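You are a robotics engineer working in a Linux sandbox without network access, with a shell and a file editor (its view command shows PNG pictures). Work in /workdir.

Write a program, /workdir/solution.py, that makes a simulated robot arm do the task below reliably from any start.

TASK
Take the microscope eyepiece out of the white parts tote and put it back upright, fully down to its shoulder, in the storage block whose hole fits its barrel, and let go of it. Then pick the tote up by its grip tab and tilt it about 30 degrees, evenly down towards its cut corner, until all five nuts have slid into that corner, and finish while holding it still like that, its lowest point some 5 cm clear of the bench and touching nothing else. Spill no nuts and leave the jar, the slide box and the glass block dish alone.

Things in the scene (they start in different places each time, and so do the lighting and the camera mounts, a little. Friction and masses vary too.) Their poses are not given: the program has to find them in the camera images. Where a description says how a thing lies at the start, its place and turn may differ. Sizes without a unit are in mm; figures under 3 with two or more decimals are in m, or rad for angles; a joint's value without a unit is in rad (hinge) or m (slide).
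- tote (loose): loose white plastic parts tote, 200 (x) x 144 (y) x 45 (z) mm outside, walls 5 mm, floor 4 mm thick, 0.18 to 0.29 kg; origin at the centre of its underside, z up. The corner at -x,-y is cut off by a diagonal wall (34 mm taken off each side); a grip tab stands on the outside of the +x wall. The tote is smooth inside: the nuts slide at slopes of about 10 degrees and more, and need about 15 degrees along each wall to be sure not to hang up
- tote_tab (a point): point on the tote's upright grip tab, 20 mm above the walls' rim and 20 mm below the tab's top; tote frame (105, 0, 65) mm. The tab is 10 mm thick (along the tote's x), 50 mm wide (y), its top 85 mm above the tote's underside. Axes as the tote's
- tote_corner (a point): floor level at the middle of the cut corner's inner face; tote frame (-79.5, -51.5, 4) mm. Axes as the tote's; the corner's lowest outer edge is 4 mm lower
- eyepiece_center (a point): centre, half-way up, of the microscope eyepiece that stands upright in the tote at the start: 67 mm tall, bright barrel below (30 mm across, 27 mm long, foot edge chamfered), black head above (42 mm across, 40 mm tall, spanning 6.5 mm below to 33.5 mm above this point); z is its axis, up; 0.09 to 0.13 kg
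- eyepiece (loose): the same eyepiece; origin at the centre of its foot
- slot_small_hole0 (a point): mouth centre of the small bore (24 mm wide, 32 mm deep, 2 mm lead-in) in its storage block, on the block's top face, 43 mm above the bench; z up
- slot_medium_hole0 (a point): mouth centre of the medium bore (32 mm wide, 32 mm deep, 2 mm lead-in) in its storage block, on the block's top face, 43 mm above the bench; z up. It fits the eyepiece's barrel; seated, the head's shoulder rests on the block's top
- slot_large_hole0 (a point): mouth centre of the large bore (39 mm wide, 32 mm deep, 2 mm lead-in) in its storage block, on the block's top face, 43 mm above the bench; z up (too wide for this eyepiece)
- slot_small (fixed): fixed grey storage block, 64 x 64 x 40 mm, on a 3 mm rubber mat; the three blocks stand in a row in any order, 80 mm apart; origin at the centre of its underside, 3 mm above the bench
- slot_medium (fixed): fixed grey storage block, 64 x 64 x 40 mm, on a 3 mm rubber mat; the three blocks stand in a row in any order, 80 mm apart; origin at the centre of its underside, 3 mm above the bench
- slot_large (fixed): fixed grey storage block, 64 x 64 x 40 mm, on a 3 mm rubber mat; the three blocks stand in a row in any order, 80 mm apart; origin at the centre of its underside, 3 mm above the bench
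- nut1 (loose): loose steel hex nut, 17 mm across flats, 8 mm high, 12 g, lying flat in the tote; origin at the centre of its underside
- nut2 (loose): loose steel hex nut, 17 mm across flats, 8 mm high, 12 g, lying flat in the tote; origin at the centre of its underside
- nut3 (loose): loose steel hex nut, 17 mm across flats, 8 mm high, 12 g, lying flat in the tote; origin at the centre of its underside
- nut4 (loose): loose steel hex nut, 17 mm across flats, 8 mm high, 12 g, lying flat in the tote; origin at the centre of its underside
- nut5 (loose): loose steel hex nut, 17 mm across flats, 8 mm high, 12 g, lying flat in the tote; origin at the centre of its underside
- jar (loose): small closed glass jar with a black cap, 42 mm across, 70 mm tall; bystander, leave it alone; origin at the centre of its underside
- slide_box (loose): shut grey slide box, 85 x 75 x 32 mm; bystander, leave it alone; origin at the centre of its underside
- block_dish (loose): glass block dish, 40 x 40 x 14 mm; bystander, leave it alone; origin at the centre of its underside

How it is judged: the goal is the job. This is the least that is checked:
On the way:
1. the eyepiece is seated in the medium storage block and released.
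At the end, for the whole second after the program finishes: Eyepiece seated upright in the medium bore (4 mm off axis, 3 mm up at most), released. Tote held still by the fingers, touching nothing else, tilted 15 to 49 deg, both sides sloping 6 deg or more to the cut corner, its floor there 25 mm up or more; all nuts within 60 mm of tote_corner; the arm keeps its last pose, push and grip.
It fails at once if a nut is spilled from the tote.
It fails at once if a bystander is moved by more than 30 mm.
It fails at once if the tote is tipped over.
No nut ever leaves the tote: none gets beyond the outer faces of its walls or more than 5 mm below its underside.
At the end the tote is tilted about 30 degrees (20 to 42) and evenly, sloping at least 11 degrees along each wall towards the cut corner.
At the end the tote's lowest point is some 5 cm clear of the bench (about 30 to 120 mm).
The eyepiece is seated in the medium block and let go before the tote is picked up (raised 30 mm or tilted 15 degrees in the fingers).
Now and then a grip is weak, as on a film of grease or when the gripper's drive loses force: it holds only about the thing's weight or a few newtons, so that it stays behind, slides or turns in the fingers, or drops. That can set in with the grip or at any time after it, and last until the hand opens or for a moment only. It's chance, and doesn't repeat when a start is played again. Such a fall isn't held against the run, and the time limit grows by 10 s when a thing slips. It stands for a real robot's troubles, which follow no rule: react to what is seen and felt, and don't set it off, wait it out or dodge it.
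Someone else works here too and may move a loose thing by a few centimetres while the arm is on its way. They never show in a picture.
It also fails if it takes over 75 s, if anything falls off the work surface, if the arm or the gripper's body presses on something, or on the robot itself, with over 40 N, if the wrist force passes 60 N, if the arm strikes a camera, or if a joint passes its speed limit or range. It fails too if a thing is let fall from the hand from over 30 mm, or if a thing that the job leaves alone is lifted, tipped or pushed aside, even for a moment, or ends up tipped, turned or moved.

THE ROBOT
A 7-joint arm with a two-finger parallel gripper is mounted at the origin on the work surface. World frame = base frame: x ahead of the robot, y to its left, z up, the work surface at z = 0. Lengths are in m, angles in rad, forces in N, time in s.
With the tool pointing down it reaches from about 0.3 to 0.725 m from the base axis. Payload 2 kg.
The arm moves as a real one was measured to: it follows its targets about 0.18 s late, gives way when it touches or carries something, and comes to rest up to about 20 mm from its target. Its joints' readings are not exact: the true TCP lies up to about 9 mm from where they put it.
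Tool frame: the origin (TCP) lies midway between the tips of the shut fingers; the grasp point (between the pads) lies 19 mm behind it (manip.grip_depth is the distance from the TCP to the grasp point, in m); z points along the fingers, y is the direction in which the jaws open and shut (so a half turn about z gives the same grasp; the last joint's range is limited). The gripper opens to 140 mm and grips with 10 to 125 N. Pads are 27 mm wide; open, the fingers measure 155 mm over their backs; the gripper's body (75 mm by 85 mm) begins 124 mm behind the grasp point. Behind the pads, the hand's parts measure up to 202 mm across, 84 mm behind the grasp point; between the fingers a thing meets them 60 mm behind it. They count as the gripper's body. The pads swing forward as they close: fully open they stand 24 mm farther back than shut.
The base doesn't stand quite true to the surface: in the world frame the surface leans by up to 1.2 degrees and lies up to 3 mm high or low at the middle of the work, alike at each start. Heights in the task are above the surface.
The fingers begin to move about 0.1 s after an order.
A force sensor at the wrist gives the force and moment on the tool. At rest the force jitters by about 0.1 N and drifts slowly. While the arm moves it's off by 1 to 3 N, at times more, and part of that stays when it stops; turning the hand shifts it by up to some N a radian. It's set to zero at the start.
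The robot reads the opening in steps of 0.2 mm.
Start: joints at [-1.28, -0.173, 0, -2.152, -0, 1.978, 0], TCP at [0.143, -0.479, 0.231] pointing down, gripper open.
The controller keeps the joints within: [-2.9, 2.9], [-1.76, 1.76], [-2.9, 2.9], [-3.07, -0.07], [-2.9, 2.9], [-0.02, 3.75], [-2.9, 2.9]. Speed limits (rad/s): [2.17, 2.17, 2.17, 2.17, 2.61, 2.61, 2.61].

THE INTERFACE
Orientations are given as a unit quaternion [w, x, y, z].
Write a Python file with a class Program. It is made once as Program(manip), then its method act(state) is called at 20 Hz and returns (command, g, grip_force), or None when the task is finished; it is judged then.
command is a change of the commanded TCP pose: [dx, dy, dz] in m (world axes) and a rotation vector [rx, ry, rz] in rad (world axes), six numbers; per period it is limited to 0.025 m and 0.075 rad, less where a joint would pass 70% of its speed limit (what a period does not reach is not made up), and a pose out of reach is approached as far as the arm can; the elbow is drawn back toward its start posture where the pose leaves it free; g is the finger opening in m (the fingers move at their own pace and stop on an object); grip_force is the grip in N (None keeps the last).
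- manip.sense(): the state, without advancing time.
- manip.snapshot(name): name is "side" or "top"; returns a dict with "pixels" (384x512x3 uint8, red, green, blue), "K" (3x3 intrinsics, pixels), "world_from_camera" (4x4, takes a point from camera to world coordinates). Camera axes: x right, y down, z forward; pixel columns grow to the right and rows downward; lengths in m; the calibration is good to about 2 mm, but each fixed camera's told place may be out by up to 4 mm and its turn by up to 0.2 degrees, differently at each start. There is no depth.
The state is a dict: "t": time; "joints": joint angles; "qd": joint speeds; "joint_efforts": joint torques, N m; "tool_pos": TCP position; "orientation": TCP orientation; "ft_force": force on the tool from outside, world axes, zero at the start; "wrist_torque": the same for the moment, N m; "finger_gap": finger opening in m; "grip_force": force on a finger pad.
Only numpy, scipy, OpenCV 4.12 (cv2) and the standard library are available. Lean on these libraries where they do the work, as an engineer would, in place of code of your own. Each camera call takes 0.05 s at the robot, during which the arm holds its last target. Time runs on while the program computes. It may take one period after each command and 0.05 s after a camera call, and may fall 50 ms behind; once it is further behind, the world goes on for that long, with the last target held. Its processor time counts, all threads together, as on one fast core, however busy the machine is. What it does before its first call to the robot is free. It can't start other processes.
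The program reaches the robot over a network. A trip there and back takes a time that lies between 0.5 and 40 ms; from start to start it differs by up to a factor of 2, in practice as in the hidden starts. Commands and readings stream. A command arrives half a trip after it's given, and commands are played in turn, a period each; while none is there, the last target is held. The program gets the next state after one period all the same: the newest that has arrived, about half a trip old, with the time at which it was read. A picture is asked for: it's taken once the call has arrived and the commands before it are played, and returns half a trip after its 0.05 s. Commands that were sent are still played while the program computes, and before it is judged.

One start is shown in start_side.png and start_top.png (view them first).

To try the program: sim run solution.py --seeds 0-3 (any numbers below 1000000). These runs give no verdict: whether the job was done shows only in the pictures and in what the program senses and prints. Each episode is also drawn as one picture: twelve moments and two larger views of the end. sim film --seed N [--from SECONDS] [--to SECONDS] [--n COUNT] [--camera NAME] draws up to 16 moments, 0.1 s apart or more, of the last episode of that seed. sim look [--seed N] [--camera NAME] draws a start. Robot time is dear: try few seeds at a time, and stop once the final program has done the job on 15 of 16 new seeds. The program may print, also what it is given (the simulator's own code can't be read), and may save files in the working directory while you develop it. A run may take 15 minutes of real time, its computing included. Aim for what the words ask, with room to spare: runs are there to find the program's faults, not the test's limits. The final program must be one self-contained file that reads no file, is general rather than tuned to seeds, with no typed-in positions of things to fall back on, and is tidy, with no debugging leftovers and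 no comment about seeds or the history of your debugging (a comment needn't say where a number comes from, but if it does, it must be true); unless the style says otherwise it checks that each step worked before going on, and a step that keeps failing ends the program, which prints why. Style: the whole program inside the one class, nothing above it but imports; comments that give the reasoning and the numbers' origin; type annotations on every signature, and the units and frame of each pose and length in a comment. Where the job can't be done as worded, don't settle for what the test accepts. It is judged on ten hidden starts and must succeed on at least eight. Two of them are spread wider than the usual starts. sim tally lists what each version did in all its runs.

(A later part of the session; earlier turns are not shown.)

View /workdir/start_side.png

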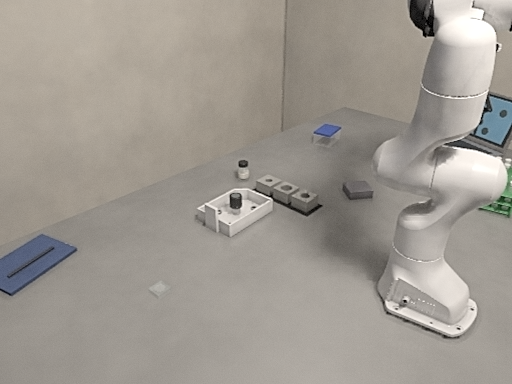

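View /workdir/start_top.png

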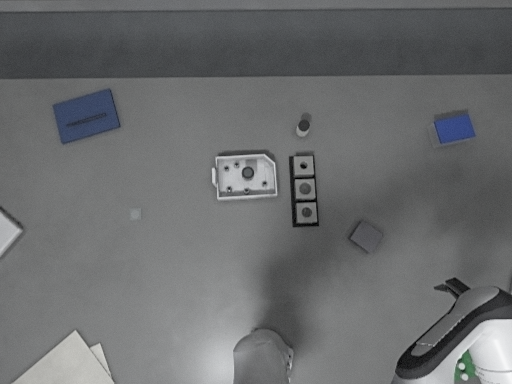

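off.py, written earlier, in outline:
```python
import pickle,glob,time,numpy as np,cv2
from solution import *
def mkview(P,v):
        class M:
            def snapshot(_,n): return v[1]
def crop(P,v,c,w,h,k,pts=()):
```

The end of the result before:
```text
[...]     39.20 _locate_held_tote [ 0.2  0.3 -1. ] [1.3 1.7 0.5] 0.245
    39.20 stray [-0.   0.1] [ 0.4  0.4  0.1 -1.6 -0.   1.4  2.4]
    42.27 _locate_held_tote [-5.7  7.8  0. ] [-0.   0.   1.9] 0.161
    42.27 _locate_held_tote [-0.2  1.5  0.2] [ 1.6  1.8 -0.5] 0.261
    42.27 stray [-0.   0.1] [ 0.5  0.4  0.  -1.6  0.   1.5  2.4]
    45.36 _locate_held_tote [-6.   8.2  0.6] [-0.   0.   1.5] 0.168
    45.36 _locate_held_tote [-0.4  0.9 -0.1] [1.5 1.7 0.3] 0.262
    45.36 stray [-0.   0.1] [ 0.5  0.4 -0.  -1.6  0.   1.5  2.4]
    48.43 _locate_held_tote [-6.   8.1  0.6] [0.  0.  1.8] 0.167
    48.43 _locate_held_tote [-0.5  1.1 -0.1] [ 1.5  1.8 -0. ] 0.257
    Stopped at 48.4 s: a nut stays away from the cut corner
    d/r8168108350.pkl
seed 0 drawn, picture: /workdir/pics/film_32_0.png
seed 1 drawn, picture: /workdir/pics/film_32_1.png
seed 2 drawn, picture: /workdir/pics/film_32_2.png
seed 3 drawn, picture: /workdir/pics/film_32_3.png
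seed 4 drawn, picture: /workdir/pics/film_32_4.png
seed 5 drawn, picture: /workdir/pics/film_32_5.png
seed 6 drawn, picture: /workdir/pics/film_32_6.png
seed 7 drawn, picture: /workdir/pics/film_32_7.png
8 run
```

```bash
cd /workdir; cat > a7.py <<'E'
from off import *
import sys
ims=[]
for f in sys.argv[1:]:
    L,V,F=pickle.load(open(f'd/{f}.pkl','rb')); P=Program(None)
    h=[x for x in F if x[0]=='_locate_held_tote']; x=h[3] if len(h)>3 and len(sys.argv)<10 else h[-1]; t=Pose.from_matrix(x[3]); P.shift=V[x[2]-1][3]
    P.top,P.side=mkview(P,V[x[2]-2]),mkview(P,V[x[2]-1]); P.tote=t
    a=np.linspace(-.3,1.9,25); arc=t.apply(P.CORNER+np.c_[.06*np.cos(a),.06*np.sin(a),0*a+.004])
    X,Y=np.meshgrid(np.arange(-.105,.05,.002),np.arange(-.077,.078,.002)); c=np.stack([X,Y,0*X+.008],-1)
    fl=np.log(P._sample(P.top.grey,P._project(P.top,t.apply(c.reshape(-1,3)).reshape(c.shape))))
    fl=cv2.cvtColor(cv2.resize(np.clip((fl-fl.max()+1.6)*160,0,255).astype(np.uint8),(320,320)),cv2.COLOR_GRAY2BGR)
    cv2.circle(fl,(53,53),124,(0,0,255))
    ims.append(np.hstack([crop(P,P.side,t.apply([0,0,.03]),100,80,4,[t.apply(P.tote_edges[::2,0])]),crop(P,P.top,t.apply([-.04,-.02,.02]),60,64,5,[t.apply(P.tote_edges[::2,0]),arc]),fl]))
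ims+=[0*ims[0]]*(len(ims)%2)
cv2.imwrite('z.png',np.vstack([np.hstack(ims[i:i+2]) for i in range(0,len(ims),2)]))
E
python3 a7.py r8105261772 r8086119924 r8084227855 r8111142354 r8124389888 r8148158158 r8142826898 r8168108350
cat > a8.py <<'E'
from off import *
import sys
L,V,F=pickle.load(open(f'd/{sys.argv[1]}.pkl','rb'))
for l in L[::int(sys.argv[4])]:
    if float(sys.argv[2])<l['t']<float(sys.argv[3]): print('%.2f gap %.1f N %.1f'%(l['t'],l['finger_gap']*1e3,l['grip_force']),l['tool_pos']*1e3,(l['tool_pos']-l['ref'])*1e3,l['ft_force'],l['wrist_torque']*100)
E
python3 a8.py r8148158158 12.8 17.5 3; echo;  python3 a8.py r8111142354 11.2 13 2; echo; python3 a8.py r8168108350 15 23 3
```

View /workdir/z.png

```text
12.88 gap 51.6 N 0.0 [502.6 220.9  41.9] [ 1.9 -1.2 -0.2] [-0.3 -0.2  0. ] [-3.9  0.5  0.1]
13.03 gap 38.6 N 60.0 [502.9 220.9  42.5] [ 2.2 -1.2  0.3] [-0.4 -0.7 -0.2] [-27.3  10.4   2.8]
13.18 gap 38.6 N 59.8 [502.5 220.5  42.5] [ 1.8 -1.6  0.4] [-0.8 -0.8  1. ] [-22.8  21.6   1.3]
13.41 gap 41.4 N 6.6 [502.2 220.3  42.3] [ 1.5 -1.8 -0.5] [ 0.2 -0.2 -0.2] [-0.8 -5.   0.5]
13.56 gap 41.4 N 6.5 [502.2 220.3  42.3] [ 1.5 -1.8 -7.4] [ 0.2 -0.2  0.1] [-3.9 -4.4 -0.5]
13.71 gap 41.4 N 6.4 [502.4 220.4  42.8] [  1.7  -1.7 -15.1] [-0.2 -0.3 -1.4] [-11.5   4.7   0.5]
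13.86 gap 38.2 N 63.5 [504.5 221.6  47.4] [  3.8  -0.4 -12.7] [-0.4 -0.5 -1.3] [-7.6  3.5 -0.8]
14.01 gap 38.2 N 63.5 [505.7 222.7  55. ] [ 5.   0.6 -5.2] [ 0.2  0.  -0.6] [-5.9 -0.7  0. ]
14.24 gap 38.2 N 63.5 [502.  221.9  60.7] [ 1.3 -0.2 -3.7] [ 0.3  0.  -1.2] [-8.4  3.  -0.4]
14.39 gap 38.2 N 63.5 [500.9 221.6  60.8] [  0.2  -0.5 -21.8] [ 0.3 -0.4 -1.6] [-6.3 -1.4 -0.4]
14.54 gap 38.2 N 63.5 [499.9 220.9  64.3] [ -0.8  -1.2 -42.5] [-0.4 -0.6 -2. ] [-8.6  2.4  1. ]
14.69 gap 38.2 N 63.5 [501.  220.7  81.7] [  0.3  -1.4 -46.2] [ 0.5 -0.4 -1.5] [-7.6 -1.9  0.7]
14.84 gap 38.2 N 63.5 [503.2 221.4 109.2] [  2.5  -0.6 -27.8] [ 0.4 -0.9 -1. ] [-5.9 -5.1  0. ]
14.99 gap 38.2 N 63.5 [503.2 221.8 132.7] [ 0.5  8.3 -4.5] [1.  0.8 0.1] [-8.8  0.3  0.1]
15.14 gap 38.2 N 63.5 [502.4 220.4 141.8] [-6.  30.4  4.2] [-0.5  0.7 -0.6] [1.9 7.4 0.2]
15.29 gap 38.2 N 63.5 [504.1 209.7 140.8] [-12.6  54.8   2.6] [-1.4  0.3 -2.2] [10.1  8.   0.6]
15.44 gap 38.2 N 63.5 [511.4 183.9 138.6] [-15.7  72.3  -0.4] [-0.7  1.2 -1.8] [12.1  4.6  1.5]
15.59 gap 38.2 N 63.5 [522.9 143.7 137.6] [-15.7  80.5  -2.3] [-1.3  0.5 -2.2] [ 4.3 -1.2  0.8]
15.74 gap 38.2 N 63.5 [533.8  95.5 137.7] [-16.7  82.2  -3.2] [-0.   0.5 -2.6] [-0.9 -6.3  1.9]
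15.89 gap 38.2 N 63.5 [541.1  44.4 138.5] [-20.9  79.5  -3.2] [-0.2 -1.4 -1.9] [-5.6 -2.9 -0.2]
16.04 gap 38.2 N 63.5 [547.5  -5.2 142.6] [-24.8  73.3   0.1] [-0.6  0.2 -1.1] [-9.6  2.6  0.2]
16.19 gap 38.2 N 63.5 [556.  -51.2 146.3] [-24.8  62.4   3.1] [-0.1 -0.9 -2.5] [-11.1   1.   -0.4]
16.34 gap 38.2 N 63.5 [564.8 -91.4 147.2] [-21.5  45.7   3.6] [-0.6 -0.7  0. ] [-16.8  -0.   -0.5]
16.49 gap 38.2 N 63.5 [ 572.7 -122.8  146.4] [-15.7  22.8   2.7] [ 0.4 -0.4 -0.6] [-19.7  -3.2   0.4]
16.64 gap 38.2 N 63.5 [ 578.5 -142.4  145.1] [-9.8  3.2  7.8] [-0.4 -1.  -0.4] [-20.6  -4.5  -1.4]
16.79 gap 38.2 N 63.5 [ 581.8 -148.8  143.1] [-6.5 -3.2 19.2] [-0.4 -1.1  0. ] [-18.1  -4.7  -0.1]
16.94 gap 38.2 N 63.5 [ 581.3 -144.9  136.5] [-7.1  0.7 24.7] [-0.3  0.3 -0.5] [-6.  -1.8  0.8]
17.09 gap 38.2 N 63.5 [ 581.8 -141.3  125.1] [-6.6  4.4 16.4] [0.7 0.5 0.1] [ 0.4 -3.9  0.7]
17.24 gap 38.2 N 63.5 [ 584.1 -143.2  112.9] [-4.3  2.5  4.1] [ 0.9 -0.3 -1.6] [-6.5 -7.7 -1. ]
17.47 gap 38.2 N 63.5 [ 586.3 -146.7  106.7] [-2.1 -1.  -2. ] [-0.1 -0.4 -1.4] [-9.7 -3.8  0.2]

11.28 gap 38.7 N 59.4 [585.8  85.3  43.7] [ 0.9 -0.9 -0.8] [-0.2 -0.  -0.6] [-1.3  1.6 -0.1]
11.46 gap 38.7 N 59.4 [585.8  85.3  43.7] [ 0.9 -0.9 -1.4] [-0.2 -0.   0.3] [ 2.3  0.2 -0.5]
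11.56 gap 38.7 N 59.5 [585.8  85.3  43.7] [ 0.9 -0.9 -5.5] [-0.2  0.1  0.4] [ 1.7  2.2 -0. ]
11.66 gap 40.2 N 30.2 [585.8  85.2  43.7] [  0.9  -1.1 -11.3] [-0.2 -0.1 -0.3] [-3.2 -2.6  0.1]
11.76 gap 41.4 N 6.7 [585.9  84.9  43.8] [  1.   -1.3 -16.4] [-0.2 -0.  -1.2] [-2.9 -0.   0.2]
11.86 gap 41.4 N 6.3 [586.5  84.7  44.9] [  1.6  -1.6 -17.6] [-0.1 -0.  -2. ] [-5.4  5.7 -0.4]
11.96 gap 41.4 N 5.7 [588.5  84.7  48.5] [  3.5  -1.6 -13.9] [ 0.   0.5 -2. ] [-6.4  4.9  0.6]
12.06 gap 38.0 N 64.9 [590.5  84.9  53.6] [ 5.5 -1.3 -8.8] [-0.1 -0.1 -1.3] [-5.1 -1.1 -1.3]
12.23 gap 38.0 N 65.0 [588.9  84.8  58.9] [-1.7 -0.2  3.2] [-0.4 -0.4 -0.7] [-4.3  6.  -0.1]
12.33 gap 38.0 N 65.0 [587.9  84.5  59.8] [-2.7 -0.4  6.6] [ 0.1  0.1 -1.2] [2.4 1.8 0.4]
12.43 gap 38.0 N 65.0 [588.   83.5  59.6] [-2.7 -1.4 11.4] [-0.1 -0.  -1.4] [-3.6  1.2 -1.2]
12.53 gap 38.0 N 65.0 [587.7  82.4  58.6] [-3.  -2.5 15.4] [-0.2 -0.3 -0.5] [-4.2 -0.5  0.8]
12.63 gap 38.0 N 65.0 [586.6  81.9  55.3] [-4.  -3.  17.1] [ 0.2 -0.3 -0.6] [-6.4  1.2 -0.1]
12.73 gap 38.0 N 66.7 [585.3  82.2  49.7] [0. 0. 0.] [-3.   0.8 11.7] [25.9 79.   1. ]
12.83 gap 38.0 N 65.6 [588.2  83.3  49.7] [ 2.8  1.1 -0.1] [-1.2 -0.4  5.3] [-20.2  34.7  -0.4]
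12.93 gap 54.1 N 0.0 [588.8  83.4  49.5] [ 3.5  1.2 -0.2] [ 0.2  0.5 -0.6] [-1.8 -2.2 -0.3]

15.06 gap 38.6 N 59.4 [ 482.1 -277.9  121.4] [-4.5  4.  12. ] [ 0.8 -0.1 -0.7] [-3.9 -7.9  0.2]
15.21 gap 38.6 N 59.4 [ 482.9 -280.6  111. ] [-3.7  1.4  1.5] [ 0.5 -0.1 -2.3] [-6.5 -3.9  0.9]
15.43 gap 38.6 N 59.4 [ 484.5 -282.9  107.9] [-2.1 -1.  -1.6] [-0.3  0.1 -1.4] [-6.8 -2.4 -0.3]
15.57 gap 38.6 N 59.4 [ 486.3 -283.1  108. ] [-0.4 -1.1 -1.4] [-0.7 -0.2 -1.2] [-6.  -1.3 -0.4]
15.72 gap 38.6 N 59.4 [ 487.6 -282.4  108. ] [ 1.  -0.4 -1.5] [ 0.2 -0.1 -1.6] [-3.6 -0.4 -1.1]
15.88 gap 38.6 N 59.4 [ 488.2 -282.3  108. ] [ 1.5 -0.3 -1.5] [-0.1  0.3 -1.4] [-4.  -0.8 -0.1]
16.02 gap 38.6 N 59.4 [ 487.9 -282.3  108.2] [ 1.3 -0.4 -1.3] [-0.4  0.1 -1.1] [-5.4  0.6  0.1]
16.18 gap 38.6 N 59.4 [ 487.5 -281.8  108.8] [ 0.9  0.2 -0.7] [-0.3  0.1 -1.1] [-5.3  3.2  0.1]
16.32 gap 38.6 N 59.4 [ 487.5 -280.8  109.3] [0.9 1.1 4.2] [-0.2 -0.1 -1.5] [-5.4  2.5 -0.5]
16.48 gap 38.6 N 59.4 [ 487.8 -280.3  108.5] [1.2 1.7 7.4] [ 0.2 -0.3 -1.2] [-5.   0.5 -0.1]
16.62 gap 38.6 N 59.4 [ 487.  -279.6  105.7] [0.4 2.3 8.7] [-0.   0.2 -1.5] [-7.   2.2  0. ]
16.77 gap 38.6 N 59.4 [ 485.9 -279.   102.9] [-0.8  2.9 10. ] [ 0.2 -0.  -1.8] [-5.4  3.6 -0.5]
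16.93 gap 38.6 N 59.4 [ 485.4 -278.6  100.6] [-1.2  3.4 11.9] [-0.5  0.2 -1.3] [-5.   4.   0.8]
17.07 gap 38.6 N 59.4 [ 485.8 -278.6   97.6] [-0.8  3.3 13. ] [ 0.3  0.3 -1.3] [-5.3  3.6  0.4]
17.23 gap 38.6 N 59.4 [ 486.4 -279.2   93.3] [-0.3  2.8 12.4] [-0.1  0.2 -0.7] [-4.8  3.  -0.9]
17.38 gap 38.6 N 60.0 [ 486.6 -280.2   89.4] [ 0.2  1.4 11.2] [-1.3  0.8  4.4] [33.2 34.2  2.4]
17.52 gap 38.6 N 59.9 [ 487.  -280.4   89.5] [ 1.5 -0.1 10.7] [-1.2  0.7  4.4] [27.3 32.3  2.5]
17.68 gap 38.6 N 60.0 [ 487.3 -280.6   89.5] [ 2.7 -1.5 10.2] [-1.1  0.7  5.4] [29.3 32.5  1.7]
17.82 gap 38.6 N 60.0 [ 487.4 -280.5   89.6] [ 3.6 -2.6  9.5] [-0.9  0.8  4.8] [23.6 29.5  1.6]
17.98 gap 38.6 N 59.9 [ 487.5 -280.4   89.6] [ 4.  -2.9  9.4] [-0.9  0.8  4.5] [15.9 29.5  1.1]
18.12 gap 38.6 N 59.9 [ 487.3 -280.1   89.6] [ 3.  -1.5  9.4] [-0.6  0.3  3.7] [-3.   1.6  0.1]
18.27 gap 38.6 N 59.9 [ 487.3 -280.1   89.6] [ 2.1 -0.2  9.8] [-0.3 -0.   3.7] [ -1.4 -10.1   0.8]
18.43 gap 38.6 N 59.9 [ 487.2 -280.1   89.6] [ 1.2  1.  10.1] [-0.1  0.1  3.9] [  4.6 -14.5   2.1]
18.57 gap 38.6 N 59.9 [ 487.2 -280.2   89.5] [ 0.3  2.2 10.2] [0.1 0.4 4.2] [ 12.7 -20.3   1. ]
18.73 gap 38.6 N 59.9 [ 487.2 -280.2   89.5] [-0.6  3.4 10.1] [0.2 0.7 4.5] [ 23.8 -30.2   2.1]
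18.88 gap 38.6 N 59.9 [ 487.1 -280.3   89.5] [-1.5  4.5  9.8] [0.5 1.1 4.5] [ 34.8 -37.    1.5]
19.02 gap 38.6 N 59.9 [ 486.9 -280.9   89.6] [-2.6  5.2 10.2] [0.6 1.  3.1] [ 33.4 -25.9   1.4]
19.18 gap 38.6 N 59.8 [ 486.  -282.7   89.6] [-4.4  4.6 11.8] [0.7 0.6 1.8] [ 23.9 -15.8   1.5]
19.32 gap 38.6 N 59.8 [ 485.8 -284.8   89.8] [-5.4  3.7 13.1] [-0.2  0.8  2.9] [22.3  8.5  1.4]
19.48 gap 38.6 N 59.9 [ 487.7 -287.4   89.9] [-2.3  2.  13.7] [-1.1  0.9  3.8] [21.3 27.7 -0.5]
19.62 gap 38.6 N 60.0 [ 490.2 -289.5   89.9] [ 1.4  0.7 13.5] [-1.1  0.9  5. ] [25.7 35.9 -0.4]
19.77 gap 38.6 N 60.0 [ 491.1 -290.6   89.9] [ 3.4 -0.2 13.1] [-0.9  1.   4.6] [32.8 21.3  0.5]
19.93 gap 38.6 N 60.0 [ 491.  -290.9   89.9] [ 4.2 -1.7 13. ] [-0.1  1.3  4.2] [35.  -4.8  0.4]
20.07 gap 38.6 N 60.0 [ 491.  -290.9   89.9] [ 5.1 -3.  12.5] [0.  1.2 5.2] [32.5 -0.4  0.6]
20.23 gap 38.6 N 60.0 [ 490.9 -290.8   89.9] [ 5.8 -4.1 11.3] [0.2 1.2 5.9] [ 22.6 -10.2   0.5]
20.38 gap 38.6 N 60.0 [ 490.8 -290.6   89.8] [ 6.6 -5.2 10. ] [0.5 0.6 5.9] [  8.  -23.6   1. ]
20.52 gap 38.6 N 60.0 [ 490.7 -290.4   89.8] [ 7.3 -6.2  9.5] [ 0.8 -0.1  4.6] [-16.5 -43.9  -0.6]
20.68 gap 38.6 N 60.0 [ 489.7 -289.8   89.8] [ 7.2 -6.8  9.5] [ 0.9 -0.6  4.1] [-27.4 -34.2   0.9]
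20.82 gap 38.6 N 60.0 [ 488.  -288.5   89.8] [ 6.3 -6.7  9.3] [ 1.1 -0.4  4.6] [-34.2 -26.9  -0.5]
20.98 gap 38.6 N 59.9 [ 485.2 -285.8   89.7] [ 4.4 -5.3  9.1] [ 0.9 -0.7  4.3] [-30.3 -26.   -0.1]
21.12 gap 38.6 N 59.7 [ 480.9 -281.9   88.6] [ 0.5 -2.4  9.1] [1.6 1.3 1.5] [ 37.5 -75.    0.5]
21.27 gap 38.6 N 59.7 [ 480.7 -279.1   88.1] [-0.6  0.7 10.7] [ 2.6 -1.9  1.5] [ -71.6 -101.7   -1. ]
21.43 gap 38.6 N 59.7 [ 480.7 -279.4   88. ] [-1.5  0.7 12.4] [ 2.7 -0.9  2.5] [ -33.1 -107.8   -2. ]
21.57 gap 38.6 N 59.6 [ 480.9 -279.6   87.6] [-2.1  0.7 13.7] [ 2.9 -1.1  0.3] [ -35.9 -106.4   -0.7]
21.73 gap 38.6 N 59.5 [ 481.  -279.3   85.2] [-0.7  0.4 15.6] [ 3.6 -1.9 -0.7] [ -55.4 -136.6   -1.3]
21.88 gap 38.6 N 59.5 [ 481.  -279.2   83. ] [-2.   1.1 17.9] [ 3.8 -1.4  0. ] [ -56.1 -145.9   -0.9]
22.02 gap 38.6 N 59.5 [ 481.  -279.1   79.9] [-3.1  1.4 19.4] [ 3.3 -1.3  0.2] [ -58.3 -138.9   -0.5]
22.18 gap 38.6 N 59.5 [ 481.3 -279.3   75.6] [-4.   1.7 19.5] [ 3.4 -1.2 -0.4] [ -56.3 -129.9   -1.1]
22.32 gap 38.6 N 59.5 [ 481.5 -279.4   70.4] [-4.8  2.  18.8] [ 3.4 -1.8 -0.1] [ -55.6 -123.9   -0.5]
22.48 gap 38.6 N 59.5 [ 481.7 -279.5   65.3] [-5.7  2.3 18.2] [ 2.9 -1.8  0.1] [ -54.  -114.9   -0.4]
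22.62 gap 38.6 N 60.1 [ 482.2 -279.9   62.8] [-5.6  2.1 19.6] [-0.4  0.5  5.8] [ 3.4  9.6 -0.3]
22.77 gap 38.6 N 60.1 [ 482.2 -279.9   62.7] [-5.8  1.9 22.9] [0.2 0.5 7.1] [2.8 2.1 0.8]
22.93 gap 38.6 N 60.2 [ 482.1 -279.8   62.7] [-0.  0. -0.] [0.3 0.4 8.1] [-6.5 -0.7  0.7]
```

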